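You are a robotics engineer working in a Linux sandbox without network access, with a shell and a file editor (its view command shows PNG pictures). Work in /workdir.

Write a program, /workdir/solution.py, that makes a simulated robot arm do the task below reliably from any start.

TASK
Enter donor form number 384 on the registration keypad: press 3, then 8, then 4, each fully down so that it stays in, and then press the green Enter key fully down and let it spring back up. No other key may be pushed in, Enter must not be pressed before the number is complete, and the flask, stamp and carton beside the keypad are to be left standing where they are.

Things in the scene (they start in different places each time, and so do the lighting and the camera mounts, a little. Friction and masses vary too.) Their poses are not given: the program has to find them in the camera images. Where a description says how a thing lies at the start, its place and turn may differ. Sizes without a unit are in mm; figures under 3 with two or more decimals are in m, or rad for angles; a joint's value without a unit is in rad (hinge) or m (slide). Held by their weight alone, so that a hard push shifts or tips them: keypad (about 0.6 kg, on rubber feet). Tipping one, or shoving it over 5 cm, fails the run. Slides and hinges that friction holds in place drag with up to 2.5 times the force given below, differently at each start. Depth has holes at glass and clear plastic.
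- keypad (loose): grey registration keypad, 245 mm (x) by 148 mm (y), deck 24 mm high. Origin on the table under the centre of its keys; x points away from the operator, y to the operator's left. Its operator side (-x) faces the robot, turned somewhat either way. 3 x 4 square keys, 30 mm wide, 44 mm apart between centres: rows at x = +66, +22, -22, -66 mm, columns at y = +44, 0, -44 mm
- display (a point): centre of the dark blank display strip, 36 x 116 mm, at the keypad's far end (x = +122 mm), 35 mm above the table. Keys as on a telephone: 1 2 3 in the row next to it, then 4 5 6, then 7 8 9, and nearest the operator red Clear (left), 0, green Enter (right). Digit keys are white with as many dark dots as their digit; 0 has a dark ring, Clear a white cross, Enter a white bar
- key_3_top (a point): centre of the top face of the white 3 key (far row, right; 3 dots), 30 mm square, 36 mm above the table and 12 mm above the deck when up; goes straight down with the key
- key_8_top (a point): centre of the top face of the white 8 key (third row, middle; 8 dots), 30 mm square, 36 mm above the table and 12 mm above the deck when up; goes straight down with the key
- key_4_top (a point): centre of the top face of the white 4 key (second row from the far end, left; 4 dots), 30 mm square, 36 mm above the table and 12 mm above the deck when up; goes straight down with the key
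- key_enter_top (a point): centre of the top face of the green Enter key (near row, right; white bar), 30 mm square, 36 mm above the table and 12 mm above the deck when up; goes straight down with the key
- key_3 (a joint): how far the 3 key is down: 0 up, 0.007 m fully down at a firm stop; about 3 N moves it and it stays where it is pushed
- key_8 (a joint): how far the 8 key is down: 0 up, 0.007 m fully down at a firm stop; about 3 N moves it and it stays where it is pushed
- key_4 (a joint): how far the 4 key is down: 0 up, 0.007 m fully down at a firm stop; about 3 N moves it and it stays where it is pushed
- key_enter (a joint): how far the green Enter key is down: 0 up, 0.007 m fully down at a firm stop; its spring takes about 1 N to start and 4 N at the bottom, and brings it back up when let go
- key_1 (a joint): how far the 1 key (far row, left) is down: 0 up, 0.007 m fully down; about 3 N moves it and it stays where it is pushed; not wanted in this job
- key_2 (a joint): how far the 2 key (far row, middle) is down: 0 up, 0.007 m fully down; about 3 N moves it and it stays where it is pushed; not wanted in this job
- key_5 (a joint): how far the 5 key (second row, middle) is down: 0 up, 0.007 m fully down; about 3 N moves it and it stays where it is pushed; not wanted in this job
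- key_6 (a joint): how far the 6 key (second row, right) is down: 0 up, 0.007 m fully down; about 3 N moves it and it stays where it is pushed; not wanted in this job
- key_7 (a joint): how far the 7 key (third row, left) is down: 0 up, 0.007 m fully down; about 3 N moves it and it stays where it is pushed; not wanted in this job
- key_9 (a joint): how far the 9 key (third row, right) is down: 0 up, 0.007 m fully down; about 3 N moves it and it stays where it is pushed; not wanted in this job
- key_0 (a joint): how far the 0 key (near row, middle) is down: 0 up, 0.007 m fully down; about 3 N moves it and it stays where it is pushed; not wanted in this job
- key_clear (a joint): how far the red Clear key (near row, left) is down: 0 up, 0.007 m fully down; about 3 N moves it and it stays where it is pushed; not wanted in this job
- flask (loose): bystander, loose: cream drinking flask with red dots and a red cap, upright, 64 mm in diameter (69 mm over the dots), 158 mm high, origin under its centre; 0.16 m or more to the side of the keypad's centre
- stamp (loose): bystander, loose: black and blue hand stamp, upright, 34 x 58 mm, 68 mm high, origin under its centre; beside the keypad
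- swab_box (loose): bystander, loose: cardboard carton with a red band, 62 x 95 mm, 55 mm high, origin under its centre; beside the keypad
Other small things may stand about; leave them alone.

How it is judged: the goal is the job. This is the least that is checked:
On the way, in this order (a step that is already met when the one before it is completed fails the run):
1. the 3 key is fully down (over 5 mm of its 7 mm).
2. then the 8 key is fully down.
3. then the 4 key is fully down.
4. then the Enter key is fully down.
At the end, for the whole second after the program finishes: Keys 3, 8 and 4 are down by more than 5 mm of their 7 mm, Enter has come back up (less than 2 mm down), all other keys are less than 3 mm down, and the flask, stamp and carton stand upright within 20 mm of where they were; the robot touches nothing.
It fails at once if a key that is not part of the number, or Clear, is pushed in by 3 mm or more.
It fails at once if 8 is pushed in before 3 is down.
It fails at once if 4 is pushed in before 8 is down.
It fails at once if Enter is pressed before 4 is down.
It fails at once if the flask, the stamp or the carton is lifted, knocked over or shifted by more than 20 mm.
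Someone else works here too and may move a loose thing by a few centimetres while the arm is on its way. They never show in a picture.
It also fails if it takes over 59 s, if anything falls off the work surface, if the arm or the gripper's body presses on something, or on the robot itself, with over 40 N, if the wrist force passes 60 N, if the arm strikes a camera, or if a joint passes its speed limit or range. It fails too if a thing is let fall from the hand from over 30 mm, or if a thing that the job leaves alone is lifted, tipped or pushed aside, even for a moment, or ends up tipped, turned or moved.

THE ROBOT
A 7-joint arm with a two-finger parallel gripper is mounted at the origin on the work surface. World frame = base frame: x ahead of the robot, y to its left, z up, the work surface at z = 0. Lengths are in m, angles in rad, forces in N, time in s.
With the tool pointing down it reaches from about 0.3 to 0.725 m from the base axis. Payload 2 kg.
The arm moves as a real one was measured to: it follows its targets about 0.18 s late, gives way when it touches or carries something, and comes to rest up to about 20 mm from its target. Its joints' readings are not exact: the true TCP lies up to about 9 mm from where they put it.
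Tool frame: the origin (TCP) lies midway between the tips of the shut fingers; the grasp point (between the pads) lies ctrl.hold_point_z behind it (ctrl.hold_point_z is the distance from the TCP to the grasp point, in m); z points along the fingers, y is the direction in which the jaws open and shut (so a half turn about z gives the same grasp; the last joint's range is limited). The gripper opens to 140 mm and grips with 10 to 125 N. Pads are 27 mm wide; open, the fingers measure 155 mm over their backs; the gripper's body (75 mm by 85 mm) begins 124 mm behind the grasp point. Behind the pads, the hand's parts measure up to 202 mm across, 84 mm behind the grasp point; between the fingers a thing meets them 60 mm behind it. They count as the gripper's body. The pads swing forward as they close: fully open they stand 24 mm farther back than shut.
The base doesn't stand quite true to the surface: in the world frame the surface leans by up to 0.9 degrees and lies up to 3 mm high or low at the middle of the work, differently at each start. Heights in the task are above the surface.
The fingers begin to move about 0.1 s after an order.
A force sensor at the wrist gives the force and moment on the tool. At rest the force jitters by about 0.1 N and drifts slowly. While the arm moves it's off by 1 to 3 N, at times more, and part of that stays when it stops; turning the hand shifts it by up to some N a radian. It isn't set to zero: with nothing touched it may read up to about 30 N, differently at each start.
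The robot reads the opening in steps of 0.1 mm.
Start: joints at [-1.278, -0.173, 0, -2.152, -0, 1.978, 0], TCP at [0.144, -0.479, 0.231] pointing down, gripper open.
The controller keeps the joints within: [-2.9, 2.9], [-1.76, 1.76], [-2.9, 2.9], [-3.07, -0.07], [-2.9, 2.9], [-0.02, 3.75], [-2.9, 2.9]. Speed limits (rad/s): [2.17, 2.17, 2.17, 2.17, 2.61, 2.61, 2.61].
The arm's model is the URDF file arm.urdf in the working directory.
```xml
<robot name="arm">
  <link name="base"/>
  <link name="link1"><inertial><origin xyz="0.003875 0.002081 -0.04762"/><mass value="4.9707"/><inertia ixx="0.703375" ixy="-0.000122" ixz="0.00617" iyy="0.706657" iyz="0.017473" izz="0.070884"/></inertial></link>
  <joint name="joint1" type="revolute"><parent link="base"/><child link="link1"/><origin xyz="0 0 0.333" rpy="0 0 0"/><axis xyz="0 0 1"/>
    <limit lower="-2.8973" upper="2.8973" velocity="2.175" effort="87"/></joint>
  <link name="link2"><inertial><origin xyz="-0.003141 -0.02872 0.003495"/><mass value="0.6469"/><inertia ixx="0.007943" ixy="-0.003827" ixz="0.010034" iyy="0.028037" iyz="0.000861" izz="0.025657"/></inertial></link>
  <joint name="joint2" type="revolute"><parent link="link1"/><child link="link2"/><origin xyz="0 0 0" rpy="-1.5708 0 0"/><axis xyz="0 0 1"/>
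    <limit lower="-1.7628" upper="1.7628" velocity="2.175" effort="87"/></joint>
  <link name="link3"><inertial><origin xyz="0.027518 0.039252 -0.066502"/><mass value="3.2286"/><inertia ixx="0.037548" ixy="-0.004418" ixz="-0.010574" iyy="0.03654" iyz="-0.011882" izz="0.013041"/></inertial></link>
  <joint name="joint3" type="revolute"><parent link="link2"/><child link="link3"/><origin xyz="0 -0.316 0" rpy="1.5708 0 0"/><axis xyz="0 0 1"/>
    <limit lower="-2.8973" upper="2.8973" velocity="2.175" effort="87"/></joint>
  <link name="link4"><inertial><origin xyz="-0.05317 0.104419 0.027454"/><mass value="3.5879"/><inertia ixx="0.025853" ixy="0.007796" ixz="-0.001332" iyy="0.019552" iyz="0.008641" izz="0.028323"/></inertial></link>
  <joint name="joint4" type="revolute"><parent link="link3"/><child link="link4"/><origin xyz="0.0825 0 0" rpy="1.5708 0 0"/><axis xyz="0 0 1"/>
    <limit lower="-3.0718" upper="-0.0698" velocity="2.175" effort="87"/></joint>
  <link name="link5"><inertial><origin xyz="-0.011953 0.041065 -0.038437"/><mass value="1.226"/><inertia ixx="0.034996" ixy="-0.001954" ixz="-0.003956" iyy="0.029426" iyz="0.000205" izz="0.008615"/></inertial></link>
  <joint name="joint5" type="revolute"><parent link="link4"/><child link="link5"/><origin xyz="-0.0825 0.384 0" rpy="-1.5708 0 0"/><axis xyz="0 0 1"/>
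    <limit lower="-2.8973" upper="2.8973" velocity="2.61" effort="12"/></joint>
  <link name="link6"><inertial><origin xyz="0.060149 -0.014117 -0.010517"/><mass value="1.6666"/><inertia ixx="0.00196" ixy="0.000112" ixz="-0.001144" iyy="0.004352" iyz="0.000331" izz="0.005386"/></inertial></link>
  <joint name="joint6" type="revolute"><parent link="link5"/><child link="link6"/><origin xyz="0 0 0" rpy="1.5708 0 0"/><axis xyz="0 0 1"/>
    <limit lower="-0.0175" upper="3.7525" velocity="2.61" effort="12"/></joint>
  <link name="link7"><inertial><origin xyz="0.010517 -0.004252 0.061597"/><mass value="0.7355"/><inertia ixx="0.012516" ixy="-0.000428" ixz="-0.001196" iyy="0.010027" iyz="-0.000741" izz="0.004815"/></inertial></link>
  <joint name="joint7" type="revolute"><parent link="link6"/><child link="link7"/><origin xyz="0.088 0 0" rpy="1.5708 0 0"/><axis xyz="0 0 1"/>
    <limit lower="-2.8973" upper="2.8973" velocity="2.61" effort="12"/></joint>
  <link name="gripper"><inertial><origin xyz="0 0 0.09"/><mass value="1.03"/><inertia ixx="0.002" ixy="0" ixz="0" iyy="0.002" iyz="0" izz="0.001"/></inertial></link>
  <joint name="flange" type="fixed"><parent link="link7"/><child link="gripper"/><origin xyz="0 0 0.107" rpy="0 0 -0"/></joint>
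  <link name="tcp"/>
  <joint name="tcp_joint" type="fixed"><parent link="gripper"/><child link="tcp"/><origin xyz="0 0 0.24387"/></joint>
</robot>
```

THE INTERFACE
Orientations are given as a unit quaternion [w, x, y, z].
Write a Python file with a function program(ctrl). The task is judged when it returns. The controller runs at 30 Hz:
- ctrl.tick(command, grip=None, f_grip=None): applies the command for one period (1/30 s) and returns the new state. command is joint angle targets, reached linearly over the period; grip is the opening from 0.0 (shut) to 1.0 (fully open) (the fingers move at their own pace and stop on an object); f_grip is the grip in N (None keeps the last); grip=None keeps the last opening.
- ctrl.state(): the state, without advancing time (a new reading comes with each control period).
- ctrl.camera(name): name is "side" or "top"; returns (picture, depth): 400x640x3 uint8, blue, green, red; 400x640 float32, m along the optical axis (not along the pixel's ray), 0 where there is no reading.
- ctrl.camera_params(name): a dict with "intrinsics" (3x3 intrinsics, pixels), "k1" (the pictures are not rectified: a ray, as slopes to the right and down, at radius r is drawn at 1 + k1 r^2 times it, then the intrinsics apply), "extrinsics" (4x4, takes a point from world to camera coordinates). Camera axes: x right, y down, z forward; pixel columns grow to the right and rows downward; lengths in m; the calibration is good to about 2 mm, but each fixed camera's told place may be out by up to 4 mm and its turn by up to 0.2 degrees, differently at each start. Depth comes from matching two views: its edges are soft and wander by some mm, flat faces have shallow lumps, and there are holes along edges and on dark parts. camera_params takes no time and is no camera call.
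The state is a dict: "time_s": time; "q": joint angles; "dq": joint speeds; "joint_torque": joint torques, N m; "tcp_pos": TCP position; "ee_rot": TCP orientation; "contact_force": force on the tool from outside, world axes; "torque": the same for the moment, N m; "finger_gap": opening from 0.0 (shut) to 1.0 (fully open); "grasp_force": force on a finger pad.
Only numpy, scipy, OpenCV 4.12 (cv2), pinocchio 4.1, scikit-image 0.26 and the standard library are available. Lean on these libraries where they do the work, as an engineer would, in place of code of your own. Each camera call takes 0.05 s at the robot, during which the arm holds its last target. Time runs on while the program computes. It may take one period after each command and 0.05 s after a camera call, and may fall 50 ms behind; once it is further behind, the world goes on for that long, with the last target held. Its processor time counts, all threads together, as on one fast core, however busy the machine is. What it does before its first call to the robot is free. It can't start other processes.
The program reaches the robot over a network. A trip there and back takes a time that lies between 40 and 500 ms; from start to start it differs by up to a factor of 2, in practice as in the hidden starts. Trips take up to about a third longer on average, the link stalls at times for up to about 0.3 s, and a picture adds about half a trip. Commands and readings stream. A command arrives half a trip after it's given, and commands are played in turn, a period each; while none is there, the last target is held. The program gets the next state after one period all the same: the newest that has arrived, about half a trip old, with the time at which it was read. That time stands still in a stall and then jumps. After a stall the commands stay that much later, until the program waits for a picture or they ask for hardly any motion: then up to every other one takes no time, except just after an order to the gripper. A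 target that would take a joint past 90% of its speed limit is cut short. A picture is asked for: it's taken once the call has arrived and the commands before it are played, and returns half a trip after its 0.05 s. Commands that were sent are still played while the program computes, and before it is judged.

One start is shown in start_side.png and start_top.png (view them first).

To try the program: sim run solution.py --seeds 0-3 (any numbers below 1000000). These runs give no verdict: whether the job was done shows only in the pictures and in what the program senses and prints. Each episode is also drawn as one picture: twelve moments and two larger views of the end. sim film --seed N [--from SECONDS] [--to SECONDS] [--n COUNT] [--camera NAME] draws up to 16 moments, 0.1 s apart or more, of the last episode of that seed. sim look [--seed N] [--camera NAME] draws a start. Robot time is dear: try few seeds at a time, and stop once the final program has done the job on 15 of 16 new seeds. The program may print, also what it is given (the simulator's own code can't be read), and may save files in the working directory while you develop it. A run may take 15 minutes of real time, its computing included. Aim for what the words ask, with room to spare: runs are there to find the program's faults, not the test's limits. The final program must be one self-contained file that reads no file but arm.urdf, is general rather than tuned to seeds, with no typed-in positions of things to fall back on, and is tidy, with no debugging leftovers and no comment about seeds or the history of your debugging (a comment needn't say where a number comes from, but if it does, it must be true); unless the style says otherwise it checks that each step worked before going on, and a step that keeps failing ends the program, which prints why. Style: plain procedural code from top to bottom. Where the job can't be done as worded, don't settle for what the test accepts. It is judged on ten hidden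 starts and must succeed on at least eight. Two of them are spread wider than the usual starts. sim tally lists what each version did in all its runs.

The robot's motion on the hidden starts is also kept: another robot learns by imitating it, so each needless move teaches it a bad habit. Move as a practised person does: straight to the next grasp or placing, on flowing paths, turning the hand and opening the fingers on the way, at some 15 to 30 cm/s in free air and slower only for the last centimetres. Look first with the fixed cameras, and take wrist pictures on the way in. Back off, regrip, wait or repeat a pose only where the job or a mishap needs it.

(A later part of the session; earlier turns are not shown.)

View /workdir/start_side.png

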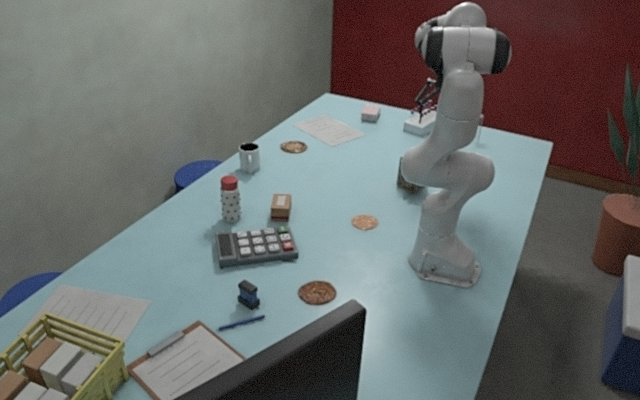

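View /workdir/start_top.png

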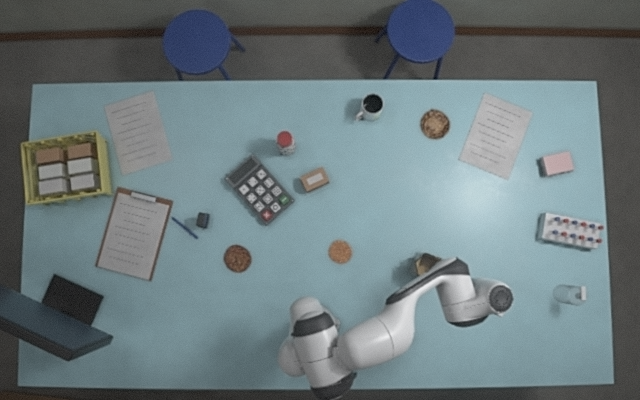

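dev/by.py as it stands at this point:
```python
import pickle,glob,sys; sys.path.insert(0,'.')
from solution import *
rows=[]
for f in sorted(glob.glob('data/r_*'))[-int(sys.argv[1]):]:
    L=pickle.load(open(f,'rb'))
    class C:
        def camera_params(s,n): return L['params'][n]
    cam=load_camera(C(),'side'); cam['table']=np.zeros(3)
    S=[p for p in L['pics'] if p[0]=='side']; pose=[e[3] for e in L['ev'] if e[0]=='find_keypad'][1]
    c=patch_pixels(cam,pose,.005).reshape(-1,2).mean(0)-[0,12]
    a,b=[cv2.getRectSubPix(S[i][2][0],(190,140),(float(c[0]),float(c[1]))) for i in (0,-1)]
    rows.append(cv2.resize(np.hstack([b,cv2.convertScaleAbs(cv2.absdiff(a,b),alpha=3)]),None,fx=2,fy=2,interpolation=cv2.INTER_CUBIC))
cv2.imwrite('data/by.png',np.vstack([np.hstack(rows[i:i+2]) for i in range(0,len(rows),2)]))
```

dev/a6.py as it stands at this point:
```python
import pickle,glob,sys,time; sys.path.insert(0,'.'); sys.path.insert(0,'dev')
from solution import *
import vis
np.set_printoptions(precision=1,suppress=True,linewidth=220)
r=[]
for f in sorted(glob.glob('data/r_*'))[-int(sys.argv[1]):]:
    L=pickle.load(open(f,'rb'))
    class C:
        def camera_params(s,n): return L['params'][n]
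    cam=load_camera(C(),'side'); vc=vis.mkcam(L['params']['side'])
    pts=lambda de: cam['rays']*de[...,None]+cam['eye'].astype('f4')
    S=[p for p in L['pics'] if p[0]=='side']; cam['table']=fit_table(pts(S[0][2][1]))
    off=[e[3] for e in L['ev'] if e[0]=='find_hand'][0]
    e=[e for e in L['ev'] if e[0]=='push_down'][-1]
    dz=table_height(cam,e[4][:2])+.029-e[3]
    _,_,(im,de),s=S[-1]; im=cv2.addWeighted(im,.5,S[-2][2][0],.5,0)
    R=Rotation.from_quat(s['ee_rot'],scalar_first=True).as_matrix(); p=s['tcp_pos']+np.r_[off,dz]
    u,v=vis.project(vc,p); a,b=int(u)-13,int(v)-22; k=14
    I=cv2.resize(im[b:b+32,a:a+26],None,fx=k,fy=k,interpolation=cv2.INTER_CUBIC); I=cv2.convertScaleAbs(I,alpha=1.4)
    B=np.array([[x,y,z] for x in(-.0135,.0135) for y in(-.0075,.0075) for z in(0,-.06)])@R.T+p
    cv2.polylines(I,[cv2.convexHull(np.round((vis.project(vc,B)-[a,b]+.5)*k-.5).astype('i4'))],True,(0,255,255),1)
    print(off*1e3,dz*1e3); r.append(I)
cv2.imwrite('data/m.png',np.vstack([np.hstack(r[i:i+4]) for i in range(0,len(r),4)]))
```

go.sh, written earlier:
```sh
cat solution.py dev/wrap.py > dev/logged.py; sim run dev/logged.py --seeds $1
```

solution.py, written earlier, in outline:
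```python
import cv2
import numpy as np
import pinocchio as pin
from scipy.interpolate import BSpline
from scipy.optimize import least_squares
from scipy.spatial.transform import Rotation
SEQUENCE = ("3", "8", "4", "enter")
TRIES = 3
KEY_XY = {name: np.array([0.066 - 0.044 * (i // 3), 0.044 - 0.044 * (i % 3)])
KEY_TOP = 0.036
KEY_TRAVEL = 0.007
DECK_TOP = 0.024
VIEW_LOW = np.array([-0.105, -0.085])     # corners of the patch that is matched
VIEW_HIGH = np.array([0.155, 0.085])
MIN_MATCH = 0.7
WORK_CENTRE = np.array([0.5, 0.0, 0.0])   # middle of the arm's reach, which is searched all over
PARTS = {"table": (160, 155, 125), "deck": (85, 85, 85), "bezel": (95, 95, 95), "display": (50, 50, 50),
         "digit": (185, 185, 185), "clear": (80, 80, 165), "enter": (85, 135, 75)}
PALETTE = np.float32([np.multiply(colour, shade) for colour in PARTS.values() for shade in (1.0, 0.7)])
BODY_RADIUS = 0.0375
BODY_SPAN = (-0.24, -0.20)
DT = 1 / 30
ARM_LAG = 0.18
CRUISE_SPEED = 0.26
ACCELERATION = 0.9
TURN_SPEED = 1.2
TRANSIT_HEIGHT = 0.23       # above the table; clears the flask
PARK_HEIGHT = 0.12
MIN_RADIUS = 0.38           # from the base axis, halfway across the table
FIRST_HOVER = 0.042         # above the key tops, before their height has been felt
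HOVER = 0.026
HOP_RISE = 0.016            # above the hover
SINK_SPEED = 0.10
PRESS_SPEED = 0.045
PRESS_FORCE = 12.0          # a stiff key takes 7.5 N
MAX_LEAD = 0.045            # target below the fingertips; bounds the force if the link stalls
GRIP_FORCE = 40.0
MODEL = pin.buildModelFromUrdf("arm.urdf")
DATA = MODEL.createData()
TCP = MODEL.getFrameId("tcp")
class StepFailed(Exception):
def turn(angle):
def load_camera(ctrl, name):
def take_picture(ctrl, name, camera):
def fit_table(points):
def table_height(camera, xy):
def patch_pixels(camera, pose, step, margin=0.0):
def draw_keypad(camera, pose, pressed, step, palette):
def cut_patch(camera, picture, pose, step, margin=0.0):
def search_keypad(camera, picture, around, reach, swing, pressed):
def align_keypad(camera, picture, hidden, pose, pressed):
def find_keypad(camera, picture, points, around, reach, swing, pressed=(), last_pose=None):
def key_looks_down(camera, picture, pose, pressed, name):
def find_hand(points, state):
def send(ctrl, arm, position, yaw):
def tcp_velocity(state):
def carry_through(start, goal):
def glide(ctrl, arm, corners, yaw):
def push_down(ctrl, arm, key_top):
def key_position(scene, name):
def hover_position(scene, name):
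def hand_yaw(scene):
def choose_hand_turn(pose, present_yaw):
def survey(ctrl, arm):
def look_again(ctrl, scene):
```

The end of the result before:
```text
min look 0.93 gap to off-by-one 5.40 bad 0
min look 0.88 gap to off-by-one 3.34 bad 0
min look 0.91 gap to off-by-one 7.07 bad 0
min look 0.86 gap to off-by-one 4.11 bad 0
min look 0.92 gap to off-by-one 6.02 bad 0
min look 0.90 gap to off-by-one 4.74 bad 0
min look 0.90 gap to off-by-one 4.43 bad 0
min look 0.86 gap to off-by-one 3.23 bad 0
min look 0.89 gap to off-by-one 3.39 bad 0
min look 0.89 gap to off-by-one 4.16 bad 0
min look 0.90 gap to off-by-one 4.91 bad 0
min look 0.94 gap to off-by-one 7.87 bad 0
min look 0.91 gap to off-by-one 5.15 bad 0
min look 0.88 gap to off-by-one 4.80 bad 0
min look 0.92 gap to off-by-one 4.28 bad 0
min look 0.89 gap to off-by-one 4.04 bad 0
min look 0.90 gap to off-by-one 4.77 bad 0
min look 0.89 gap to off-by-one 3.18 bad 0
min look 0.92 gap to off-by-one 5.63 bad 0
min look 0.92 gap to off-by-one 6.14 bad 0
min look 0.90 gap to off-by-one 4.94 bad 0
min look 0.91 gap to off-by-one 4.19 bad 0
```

```bash
cd /workdir; awk 'length>120' solution.py; md5sum solution.py; bash dev/go.sh 200-207 | grep -v "drawn\|printed"; python dev/chk.py 8 | grep .; python dev/by.py 8
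```

View /workdir/data/by.png

```text
34e24e0a20875b298444f928ce0073c7  solution.py
seed 200: ran (15.07 s, 0.33 s of it while the program computed)
  peaks (forces smoothed over 0.04 s; joint_speed as a share of its limit): {'wrist_N': 20.68, 'joint_speed': 0.34}
    key 3: down, stop +4.1 mm from the expected height
    key 8: down, stop -0.4 mm from the expected height
    key 4: down, stop +0.1 mm from the expected height
    key enter: down, stop -0.3 mm from the expected height
    entered 384
seed 201: ran (14.19 s, 0.29 s of it while the program computed)
  peaks (forces smoothed over 0.04 s; joint_speed as a share of its limit): {'wrist_N': 18.21, 'joint_speed': 0.36}
    key 3: down, stop +5.0 mm from the expected height
    key 8: down, stop -0.8 mm from the expected height
    key 4: down, stop +0.3 mm from the expected height
    key enter: down, stop -0.6 mm from the expected height
    entered 384
seed 202: ran (15.26 s, 0.43 s of it while the program computed)
  peaks (forces smoothed over 0.04 s; joint_speed as a share of its limit): {'wrist_N': 19.14, 'joint_speed': 0.44}
    key 3: down, stop +0.1 mm from the expected height
    key 8: down, stop -1.0 mm from the expected height
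    key 4: down, stop +0.3 mm from the expected height
    key enter: down, stop -0.5 mm from the expected height
    entered 384
seed 203: ran (15.09 s, 0.34 s of it while the program computed)
  peaks (forces smoothed over 0.04 s; joint_speed as a share of its limit): {'wrist_N': 21.28, 'joint_speed': 0.36}
    key 3: down, stop +0.5 mm from the expected height
    key 8: down, stop -0.6 mm from the expected height
    key 4: down, stop +0.2 mm from the expected height
    key enter: down, stop -0.5 mm from the expected height
    entered 384
seed 204: ran (15.76 s, 0.36 s of it while the program computed)
  peaks (forces smoothed over 0.04 s; joint_speed as a share of its limit): {'wrist_N': 19.84, 'joint_speed': 0.39}
    key 3: down, stop +6.6 mm from the expected height
    key 8: down, stop -1.2 mm from the expected height
    key 4: down, stop +0.5 mm from the expected height
    key enter: down, stop -1.0 mm from the expected height
    entered 384
seed 205: ran (14.62 s, 0.32 s of it while the program computed)
  peaks (forces smoothed over 0.04 s; joint_speed as a share of its limit): {'wrist_N': 18.86, 'joint_speed': 0.39}
    key 3: down, stop +2.9 mm from the expected height
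    key 8: down, stop -0.6 mm from the expected height
    key 4: down, stop +0.3 mm from the expected height
    key enter: down, stop -0.7 mm from the expected height
    entered 384
seed 206: ran (13.97 s, 0.28 s of it while the program computed)
  peaks (forces smoothed over 0.04 s; joint_speed as a share of its limit): {'wrist_N': 19.46, 'joint_speed': 0.35}
    key 3: down, stop +5.4 mm from the expected height
    key 8: down, stop -0.6 mm from the expected height
    key 4: down, stop +0.3 mm from the expected height
    key enter: down, stop -0.7 mm from the expected height
    entered 384
seed 207: ran (14.87 s, 0.28 s of it while the program computed)
  peaks (forces smoothed over 0.04 s; joint_speed as a share of its limit): {'wrist_N': 20.65, 'joint_speed': 0.38}
    key 3: down, stop +2.6 mm from the expected height
    key 8: down, stop -0.8 mm from the expected height
    key 4: down, stop +0.3 mm from the expected height
    key enter: down, stop -0.6 mm from the expected height
    entered 384
8 run
data/r_1799215884483.pkl pose [491.5 -49.3 -37.1] lost 0 moves ['7', '1', '0', '0', '1', '0'] hand [-5.8  3.5]
   servo miss [-0.9  0.2] [-2.2  0.5] [-1.4 -0.6] [-0.6 -0.3] ticks [33, 30, 33, 28]
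   key depth 1:0.0 2:-0.5 3:7.0 4:6.0 5:-0.5 6:0.0 7:0.5 8:5.5 9:-1.0 clear:0.0 0:-0.5 enter:-1.0
data/r_1799215886212.pkl pose [588.2  32.7 255.1] lost 0 moves ['12', '0', '1', '1', '0', '1'] hand [-7.7  3.2]
   servo miss [-2.4  0.3] [-0.  -0.2] [-2.5  0.4] [-1.6  0.2] ticks [41, 33, 33, 33]
   key depth 1:-0.5 2:0.0 3:7.5 4:6.5 5:0.0 6:0.0 7:-0.5 8:6.5 9:0.0 clear:0.0 0:0.0 enter:0.0
data/r_1799215887053.pkl pose [501.6 162.2 192.3] lost 0 moves ['12', '0', '0', '0', '1', '0'] hand [-7.5  4.1]
   servo miss [-3.1 -0.6] [-0.2  0.5] [-1.8 -0.6] [-0.2 -0.6] ticks [37, 30, 31, 32]
   key depth 1:0.5 2:0.0 3:7.0 4:6.0 5:0.0 6:-0.5 7:0.0 8:6.5 9:0.5 clear:0.5 0:0.0 enter:2.5
data/r_1799215891387.pkl pose [500.2  -6.7  12. ] lost 0 moves ['9', '1', '0', '0', '1', '0'] hand [-8.5 -2.2]
   servo miss [-0.5 -0.1] [0.2 0.1] [-1.5  0.4] [-0.6 -0.4] ticks [40, 31, 32, 31]
   key depth 1:0.0 2:-1.5 3:6.5 4:5.5 5:0.5 6:-0.5 7:-0.5 8:5.0 9:0.0 clear:0.0 0:-0.5 enter:0.0
data/r_1799215930041.pkl pose [570.5 162.2 -28. ] lost 0 moves ['12', '0', '0', '0', '0', '0'] hand [-7.1 -2.6]
   servo miss [-1.9  0.1] [-1.8 -0.7] [-2.8 -1.4] [-0.3 -0.6] ticks [38, 32, 35, 33]
   key depth 1:0.0 2:0.0 3:7.5 4:6.5 5:0.5 6:0.0 7:0.0 8:6.0 9:0.0 clear:0.5 0:0.0 enter:0.5
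data/r_1799215931163.pkl pose [ 564.9 -103.7 -488.5] lost 0 moves ['5', '0', '0', '1', '0', '0'] hand [-2.4  1.5]
   servo miss [-0.9  0.2] [-0.6 -0.9] [-2.8  0. ] [-0.7 -0.7] ticks [37, 31, 31, 32]
   key depth 1:0.0 2:-0.5 3:6.0 4:6.5 5:0.5 6:0.0 7:0.0 8:6.5 9:0.0 clear:0.5 0:-0.5 enter:0.0
data/r_1799215934276.pkl pose [ 532.9  -92.9 -346.8] lost 0 moves ['3', '2', '1', '1', '1', '1'] hand [-5.2 -0.9]
   servo miss [-1.   0.3] [0.  0.2] [-1.8 -0.1] [-0.7 -0.4] ticks [36, 30, 31, 27]
   key depth 1:-0.5 2:0.0 3:7.0 4:5.5 5:-0.5 6:0.0 7:0.0 8:7.0 9:-0.5 clear:-0.5 0:0.0 enter:0.5
data/r_1799215936176.pkl pose [525.    3.1 103.1] lost 0 moves ['13', '1', '0', '0', '1', '0'] hand [-3.6  5.6]
   servo miss [-1.6  0.2] [0.2 0.2] [-1.8 -0.5] [-0.9 -0.3] ticks [38, 33, 34, 32]
   key depth 1:-0.5 2:-0.5 3:6.5 4:6.0 5:0.0 6:-0.5 7:-0.5 8:5.5 9:0.0 clear:-0.5 0:-0.5 enter:0.0
```

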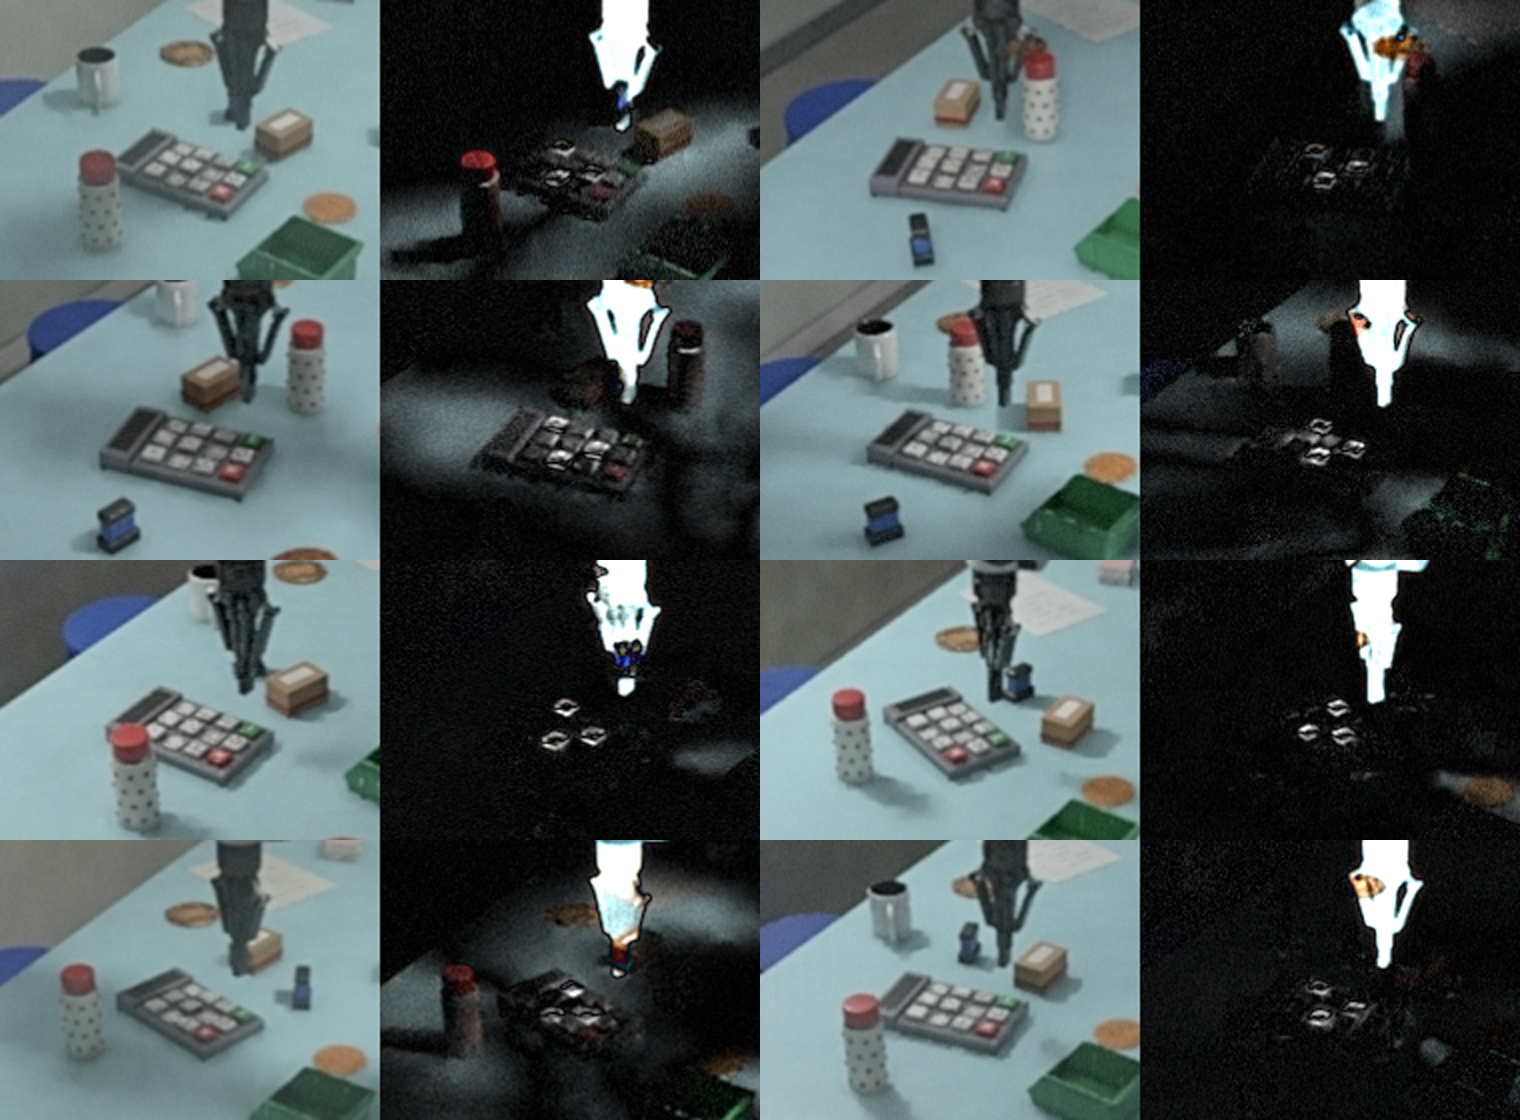

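```bash
cd /workdir; bash dev/go.sh 208-215 | grep -v "drawn\|printed"; python dev/chk.py 8 | grep .; python dev/by.py 8; python - <<'E'
import pickle,glob,sys; sys.path.insert(0,'.')
from solution import *
D=[];H=[];W=[]
for f in sorted(glob.glob('data/r_*'))[-16:]:
    L=pickle.load(open(f,'rb')); p=[e[3] for e in L['ev'] if e[0]=='find_keypad']; D.append((p[1]-p[0])[:2]); W.append(np.linalg.norm((p[-1]-p[1])[:2]))
print('side-top',np.mean(D,0),np.std(D,0),'keypad creep max',max(W))
L=pickle.load(open('data/r_1799215887053.pkl','rb'))
class C:
    def camera_params(s,n): return L['params'][n]
cam=load_camera(C(),'side'); S=[p for p in L['pics'] if p[0]=='side']; cam['table']=fit_table(cam['rays']*S[0][2][1][...,None]+cam['eye'].astype('f4'))
p=[e[3] for e in L['ev'] if e[0]=='find_keypad']
T=[cv2.remap(S[i][2][0],patch_pixels(cam,q,.0005),None,cv2.INTER_CUBIC) for i,q in((0,p[1]),(4,p[5]),(-1,p[-1]))]
for t in T:
    c=((KEY_XY['enter']-VIEW_LOW)/.0005).astype(int); cv2.rectangle(t,c-30,c+30,(0,255,255))
cv2.imwrite('data/e.png',cv2.convertScaleAbs(np.hstack(T),alpha=1.4))
E
python dev/a6.py 16 >/dev/null; python -c "
import cv2; cv2.imwrite('data/m.png',cv2.resize(cv2.imread('data/m.png'),None,fx=.7,fy=.7,interpolation=cv2.INTER_AREA))"
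```

View /workdir/data/by.png

View /workdir/data/e.png

View /workdir/data/m.png

```text
seed 208: ran (15.58 s, 0.33 s of it while the program computed)
  peaks (forces smoothed over 0.04 s; joint_speed as a share of its limit): {'wrist_N': 20.93, 'joint_speed': 0.36}
    key 3: down, stop +4.8 mm from the expected height
    key 8: down, stop -0.4 mm from the expected height
    key 4: down, stop +0.1 mm from the expected height
    key enter: down, stop -0.1 mm from the expected height
    entered 384
seed 209: ran (15.34 s, 0.36 s of it while the program computed)
  peaks (forces smoothed over 0.04 s; joint_speed as a share of its limit): {'wrist_N': 20.74, 'joint_speed': 0.38}
    key 3: down, stop +3.1 mm from the expected height
    key 8: down, stop -0.6 mm from the expected height
    key 4: down, stop +0.7 mm from the expected height
    key enter: down, stop -1.3 mm from the expected height
    entered 384
seed 210: ran (16.12 s, 0.54 s of it while the program computed)
  peaks (forces smoothed over 0.04 s; joint_speed as a share of its limit): {'wrist_N': 20.91, 'joint_speed': 0.43}
    key 3: down, stop +6.5 mm from the expected height
    key 8: down, stop -0.9 mm from the expected height
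    key 4: down, stop +0.2 mm from the expected height
    key enter: down, stop -0.4 mm from the expected height
    entered 384
seed 211: ran (15.74 s, 0.33 s of it while the program computed)
  peaks (forces smoothed over 0.04 s; joint_speed as a share of its limit): {'wrist_N': 20.97, 'joint_speed': 0.42}
    key 3: down, stop +4.4 mm from the expected height
    key 8: down, stop -0.9 mm from the expected height
    key 4: down, stop +0.2 mm from the expected height
    key enter: down, stop -0.2 mm from the expected height
    entered 384
seed 212: ran (14.7 s, 0.3 s of it while the program computed)
  peaks (forces smoothed over 0.04 s; joint_speed as a share of its limit): {'wrist_N': 20.45, 'joint_speed': 0.39}
    key 3: down, stop +9.9 mm from the expected height
    key 8: down, stop -0.6 mm from the expected height
    key 4: down, stop +0.3 mm from the expected height
    key enter: down, stop -0.7 mm from the expected height
    entered 384
seed 213: ran (15.35 s, 0.34 s of it while the program computed)
  peaks (forces smoothed over 0.04 s; joint_speed as a share of its limit): {'wrist_N': 20.76, 'joint_speed': 0.43}
    key 3: down, stop +2.8 mm from the expected height
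    key 8: down, stop -0.5 mm from the expected height
    key 4: down, stop +0.6 mm from the expected height
    key enter: down, stop -1.2 mm from the expected height
    entered 384
seed 214: ran (15.59 s, 0.37 s of it while the program computed)
  peaks (forces smoothed over 0.04 s; joint_speed as a share of its limit): {'wrist_N': 19.74, 'joint_speed': 0.45}
    key 3: down, stop +1.5 mm from the expected height
    key 8: down, stop -0.4 mm from the expected height
    key 4: down, stop +0.0 mm from the expected height
    key enter: down, stop -0.2 mm from the expected height
    entered 384
seed 215: ran (14.73 s, 0.32 s of it while the program computed)
  peaks (forces smoothed over 0.04 s; joint_speed as a share of its limit): {'wrist_N': 20.46, 'joint_speed': 0.39}
    key 3: down, stop +4.7 mm from the expected height
    key 8: down, stop -0.6 mm from the expected height
    key 4: down, stop -0.1 mm from the expected height
    key enter: down, stop +0.1 mm from the expected height
    entered 384
8 run
data/r_1799216012627.pkl pose [502.   95.6 247.6] lost 0 moves ['4', '0', '0', '0', '1', '0'] hand [-0.5 -2.8]
   servo miss [-0.6  0.5] [0.1 0.2] [-1.4 -0.2] [-0.7 -0.5] ticks [37, 32, 34, 28]
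   key depth 1:-0.5 2:-1.0 3:6.5 4:6.0 5:-1.0 6:-1.0 7:-0.5 8:5.0 9:0.0 clear:-0.5 0:-0.5 enter:-0.5
data/r_1799216012659.pkl pose [ 540.4  -31.9 -465.7] lost 0 moves ['10', '0', '0', '0', '0', '0'] hand [-5.8  0.7]
   servo miss [-0.8  1.3] [-0.8 -0. ] [-2.8 -1.4] [-0.5  0.3] ticks [39, 32, 33, 33]
   key depth 1:0.0 2:0.5 3:6.5 4:6.0 5:0.5 6:0.0 7:0.5 8:6.0 9:0.0 clear:0.5 0:0.0 enter:0.5
data/r_1799216016547.pkl pose [578.1 -13.4 262.7] lost 0 moves ['9', '1', '0', '1', '1', '0'] hand [-0.8 -1.4]
   servo miss [-0.7  0.9] [-1.6 -0.6] [-1.7 -0.7] [-1.7 -0.4] ticks [38, 34, 34, 35]
   key depth 1:-0.5 2:-0.5 3:6.5 4:5.5 5:0.0 6:-0.5 7:-0.5 8:6.5 9:0.0 clear:-0.5 0:-0.5 enter:-0.5
data/r_1799216020096.pkl pose [544.7 -98.2 102.4] lost 0 moves ['7', '0', '0', '1', '1', '1'] hand [-7.1  0. ]
   servo miss [-1.3  1.4] [-0.2 -0.9] [-1.4 -0.4] [-3.1  0.1] ticks [38, 34, 34, 35]
   key depth 1:-0.5 2:0.0 3:7.0 4:5.5 5:0.5 6:3.0 7:-1.0 8:6.5 9:0.0 clear:0.0 0:0.0 enter:0.0
data/r_1799216052301.pkl pose [ 593.1   54.6 -356.6] lost 0 moves ['5', '0', '1', '0', '0', '0'] hand [-10.7  -1.8]
   servo miss [-2.2  0.1] [-1.1 -1.5] [-3.2 -1.7] [-0.5  0.2] ticks [44, 32, 33, 34]
   key depth 1:0.5 2:0.0 3:6.5 4:6.5 5:0.5 6:0.0 7:-0.5 8:6.5 9:0.0 clear:0.0 0:0.5 enter:0.5
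data/r_1799216057443.pkl pose [520.3 -85.3  20.1] lost 0 moves ['3', '0', '1', '1', '0', '1'] hand [-1.6 -5.3]
   servo miss [-0.7  0.2] [-0.1 -0.8] [-1.3 -0.3] [-1.1 -0.2] ticks [34, 32, 32, 33]
   key depth 1:0.0 2:0.0 3:6.5 4:6.0 5:-0.5 6:-0.5 7:-0.5 8:6.5 9:0.5 clear:0.0 0:0.0 enter:0.5
data/r_1799216058156.pkl pose [604.6  32.8 497.8] lost 0 moves ['12', '0', '1', '1', '1', '0'] hand [4.6 4.5]
   servo miss [-0.9  0.1] [-0.6  0.2] [-1.1 -1.9] [-1.6 -0.2] ticks [38, 32, 33, 34]
   key depth 1:-1.5 2:-1.0 3:7.0 4:4.5 5:-1.0 6:-1.0 7:0.0 8:5.0 9:0.0 clear:-0.5 0:-0.5 enter:-0.5
data/r_1799216064236.pkl pose [ 490.8 -144.9  -14.5] lost 0 moves ['9', '0', '0', '1', '1', '0'] hand [2.5 2.7]
   servo miss [-0.7  0.3] [-0.2 -0.9] [-0.9  0.3] [-1.1 -0.1] ticks [37, 31, 33, 32]
   key depth 1:0.0 2:0.0 3:5.0 4:6.5 5:0.0 6:-0.5 7:0.0 8:6.5 9:-0.5 clear:0.0 0:0.0 enter:0.0
side-top [8.75283319e-05 5.00623884e-03] [0.00465161 0.0056846 ] keypad creep max 0.0016054017445586702
```

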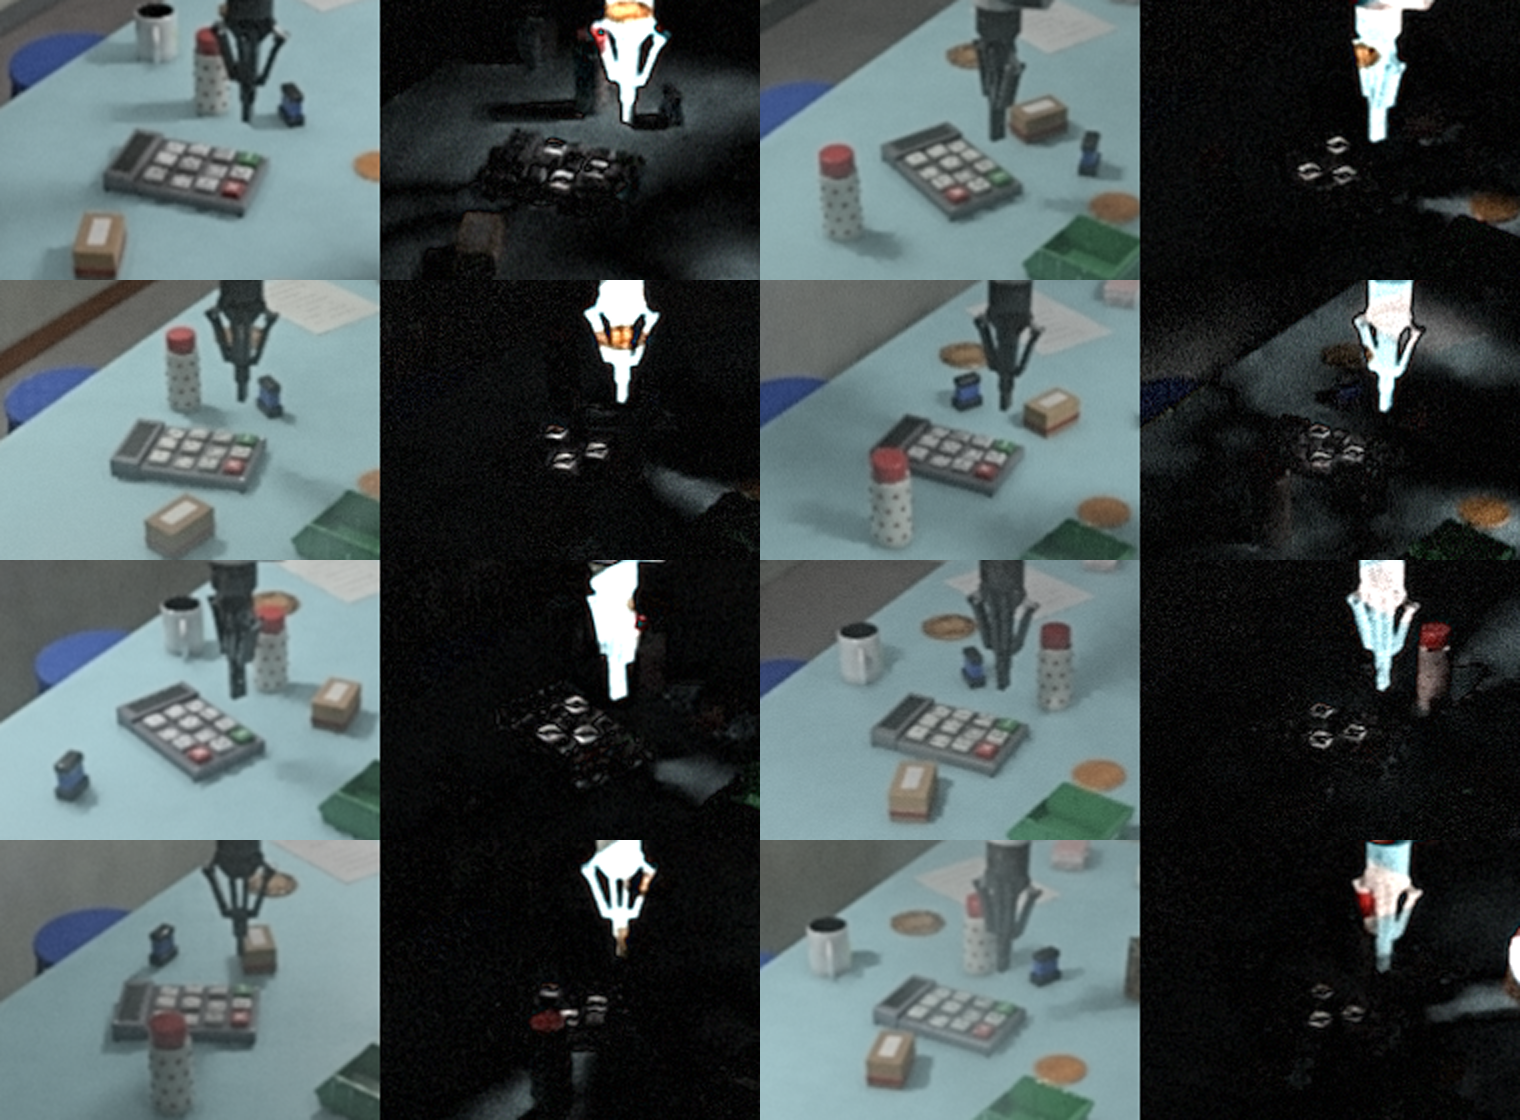

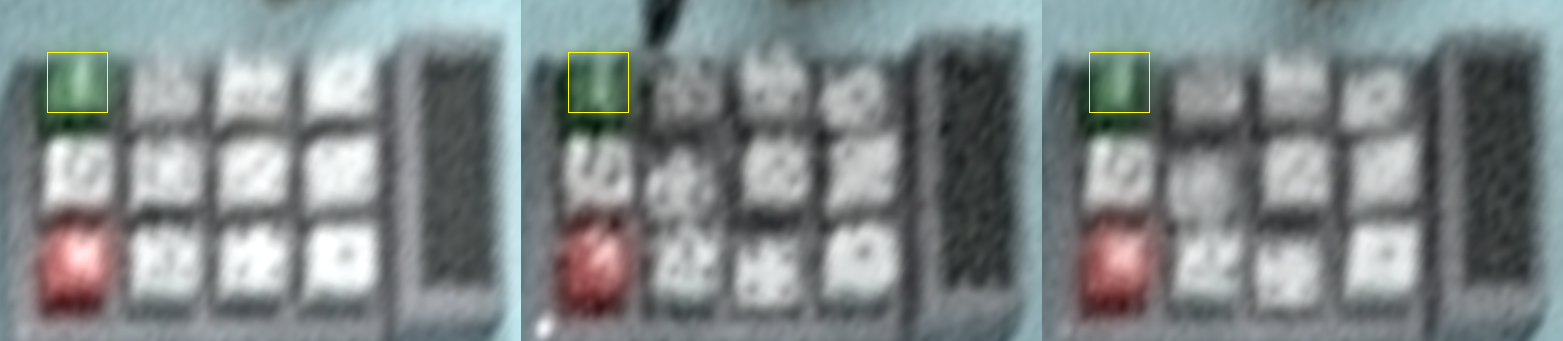

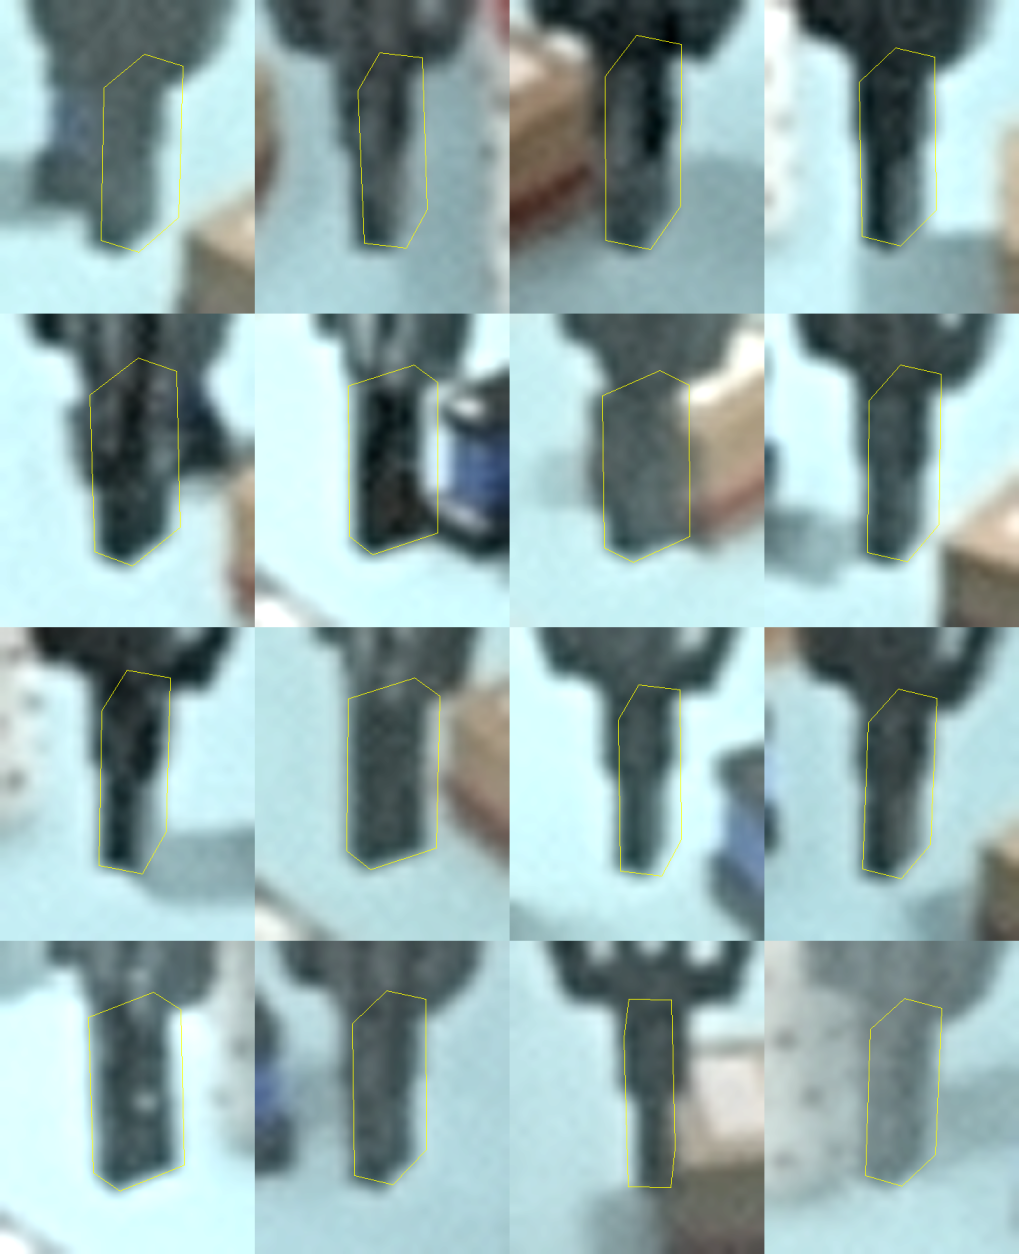

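```bash
cd /workdir; python - <<'E'
import pickle,glob,sys; sys.path.insert(0,'.')
from solution import *
L=pickle.load(open('data/r_1799216020096.pkl','rb'))
class C:
    def camera_params(s,n): return L['params'][n]
cam=load_camera(C(),'side'); S=[p for p in L['pics'] if p[0]=='side']; cam['table']=fit_table(cam['rays']*S[0][2][1][...,None]+cam['eye'].astype('f4'))
p=[e[3] for e in L['ev'] if e[0]=='find_keypad']
T=[cv2.remap(S[i][2][0],patch_pixels(cam,q,.0005),None,cv2.INTER_CUBIC) for i,q in((0,p[1]),(4,p[5]),(-1,p[-1]))]
for t in T:
  for k in '36':
    c=((KEY_XY[k]-VIEW_LOW)/.0005).astype(int); cv2.rectangle(t,c-30,c+30,(0,255,255))
cv2.imwrite('data/e.png',cv2.convertScaleAbs(np.hstack(T),alpha=1.3))
print([k for k in KEY_XY if key_looks_down(cam,S[-1][2][0],p[-1],SEQUENCE[:3],k)])
E
md5sum solution.py; head -c $(stat -c %s solution.py) dev/logged.py | md5sum; sim tally; rm -rf __pycache__
```

View /workdir/data/e.png

```text
['3', '4', '8']
34e24e0a20875b298444f928ce0073c7  solution.py
34e24e0a20875b298444f928ce0073c7  -
version 1, dev/cap.py: 2 runs, on seeds 0-1; peak wrist force 0 N, highest fall 0 mm, largest shift of a thing to be left alone 0 mm
version 2, dev/exp1.py: 2 runs, on seeds 2-3; peak wrist force 3 N, highest fall 0 mm, largest shift of a thing to be left alone 0 mm
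version 3, dev/logged.py: 2 runs, on seeds 0-1; peak wrist force 19 N, highest fall 0 mm, largest shift of a thing to be left alone 0 mm
version 4, dev/logged.py: 6 runs, on seeds 4-9; peak wrist force 22 N, highest fall 0 mm, largest shift of a thing to be left alone 0 mm
version 5, dev/injected.py: 2 runs, on seeds 10-11; peak wrist force 21 N, highest fall 0 mm, largest shift of a thing to be left alone 0 mm
version 6, dev/logged.py: 4 runs, on seeds 12-15; peak wrist force 21 N, highest fall 0 mm, largest shift of a thing to be left alone 0 mm
version 7, dev/logged.py: 8 runs, on seeds 100-107; peak wrist force 25 N, highest fall 0 mm, largest shift of a thing to be left alone 0 mm
version 8, solution.py: 1 runs, on seeds 102; peak wrist force 22 N, highest fall 0 mm, largest shift of a thing to be left alone 0 mm
version 9, dev/logged.py: 16 runs, on seeds 200-215; peak wrist force 21 N, highest fall 0 mm, largest shift of a thing to be left alone 0 mm
The program as it stands hasn't run.
```

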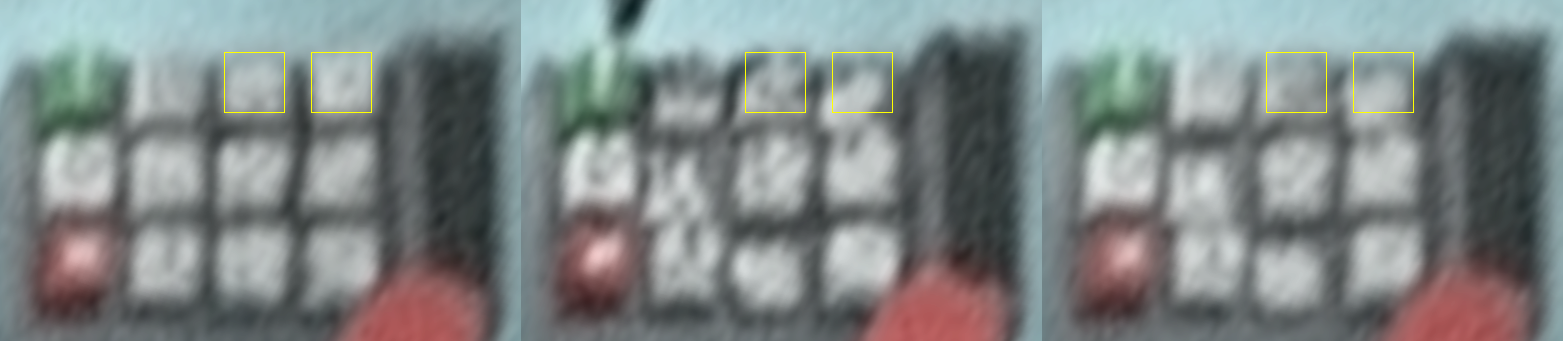

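```bash
cd /workdir; sim run solution.py --seeds 216; sim tally | tail -2
```

```text
seed 216: ran (13.98 s, 0.26 s of it while the program computed)
  peaks (forces smoothed over 0.04 s; joint_speed as a share of its limit): {'wrist_N': 18.99, 'joint_speed': 0.38}
  printed:
    key 3: down, stop +1.6 mm from the expected height
    key 8: down, stop -0.6 mm from the expected height
    key 4: down, stop +0.5 mm from the expected height
    key enter: down, stop -0.8 mm from the expected height
    entered 384
seed 216 drawn, picture: /workdir/pics/film_44_216.png
1 run
version 9, dev/logged.py: 16 runs, on seeds 200-215; peak wrist force 21 N, highest fall 0 mm, largest shift of a thing to be left alone 0 mm
version 10, solution.py as it stands: 1 runs, on seeds 216; peak wrist force 19 N, highest fall 0 mm, largest shift of a thing to be left alone 0 mm
```

View /workdir/pics/film_44_216.png

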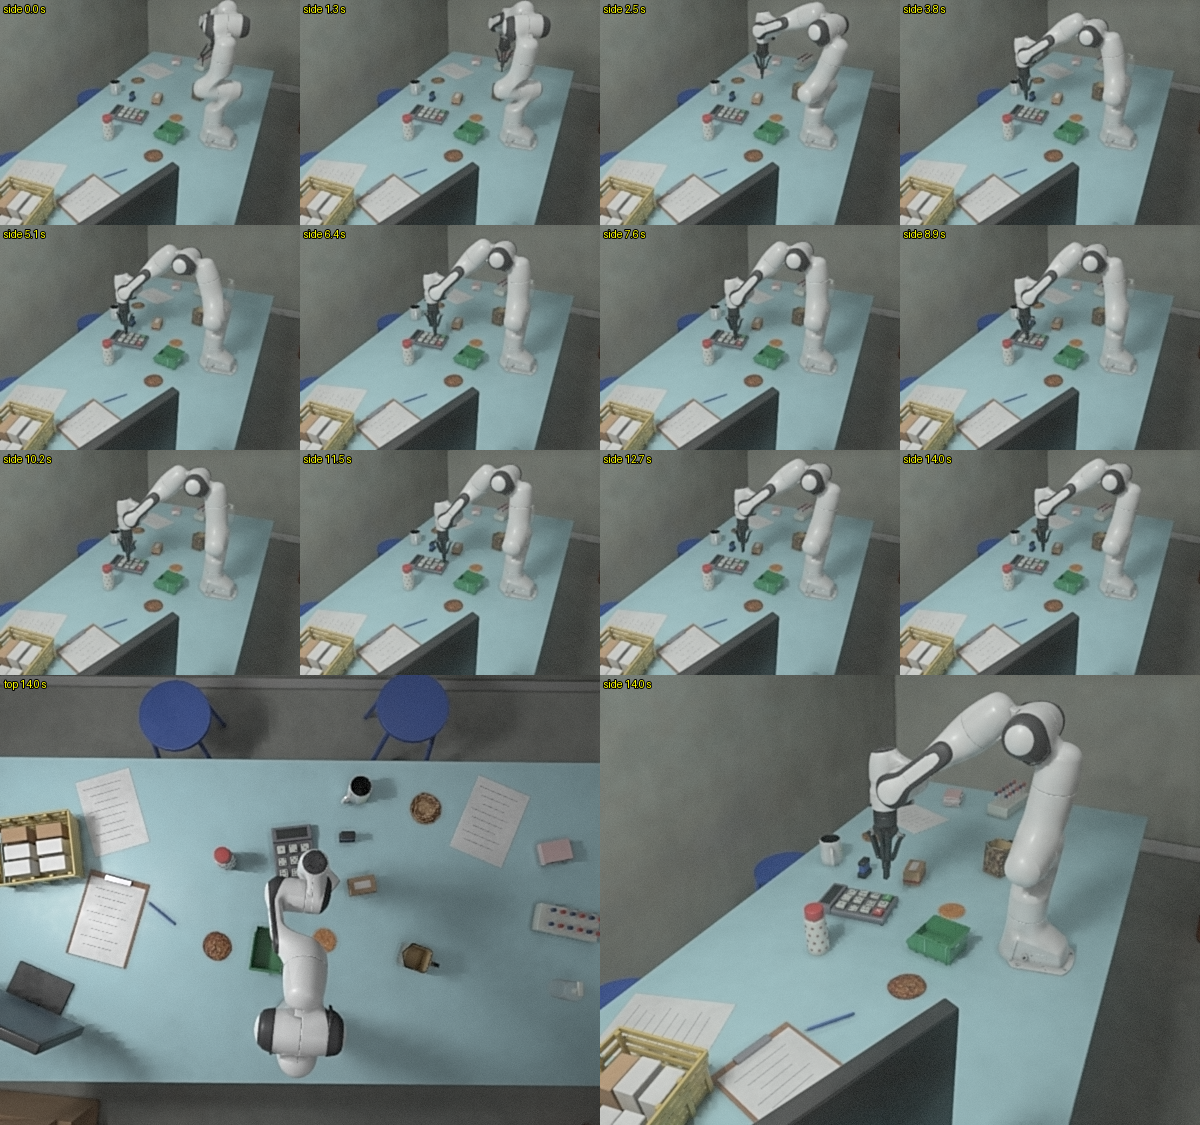

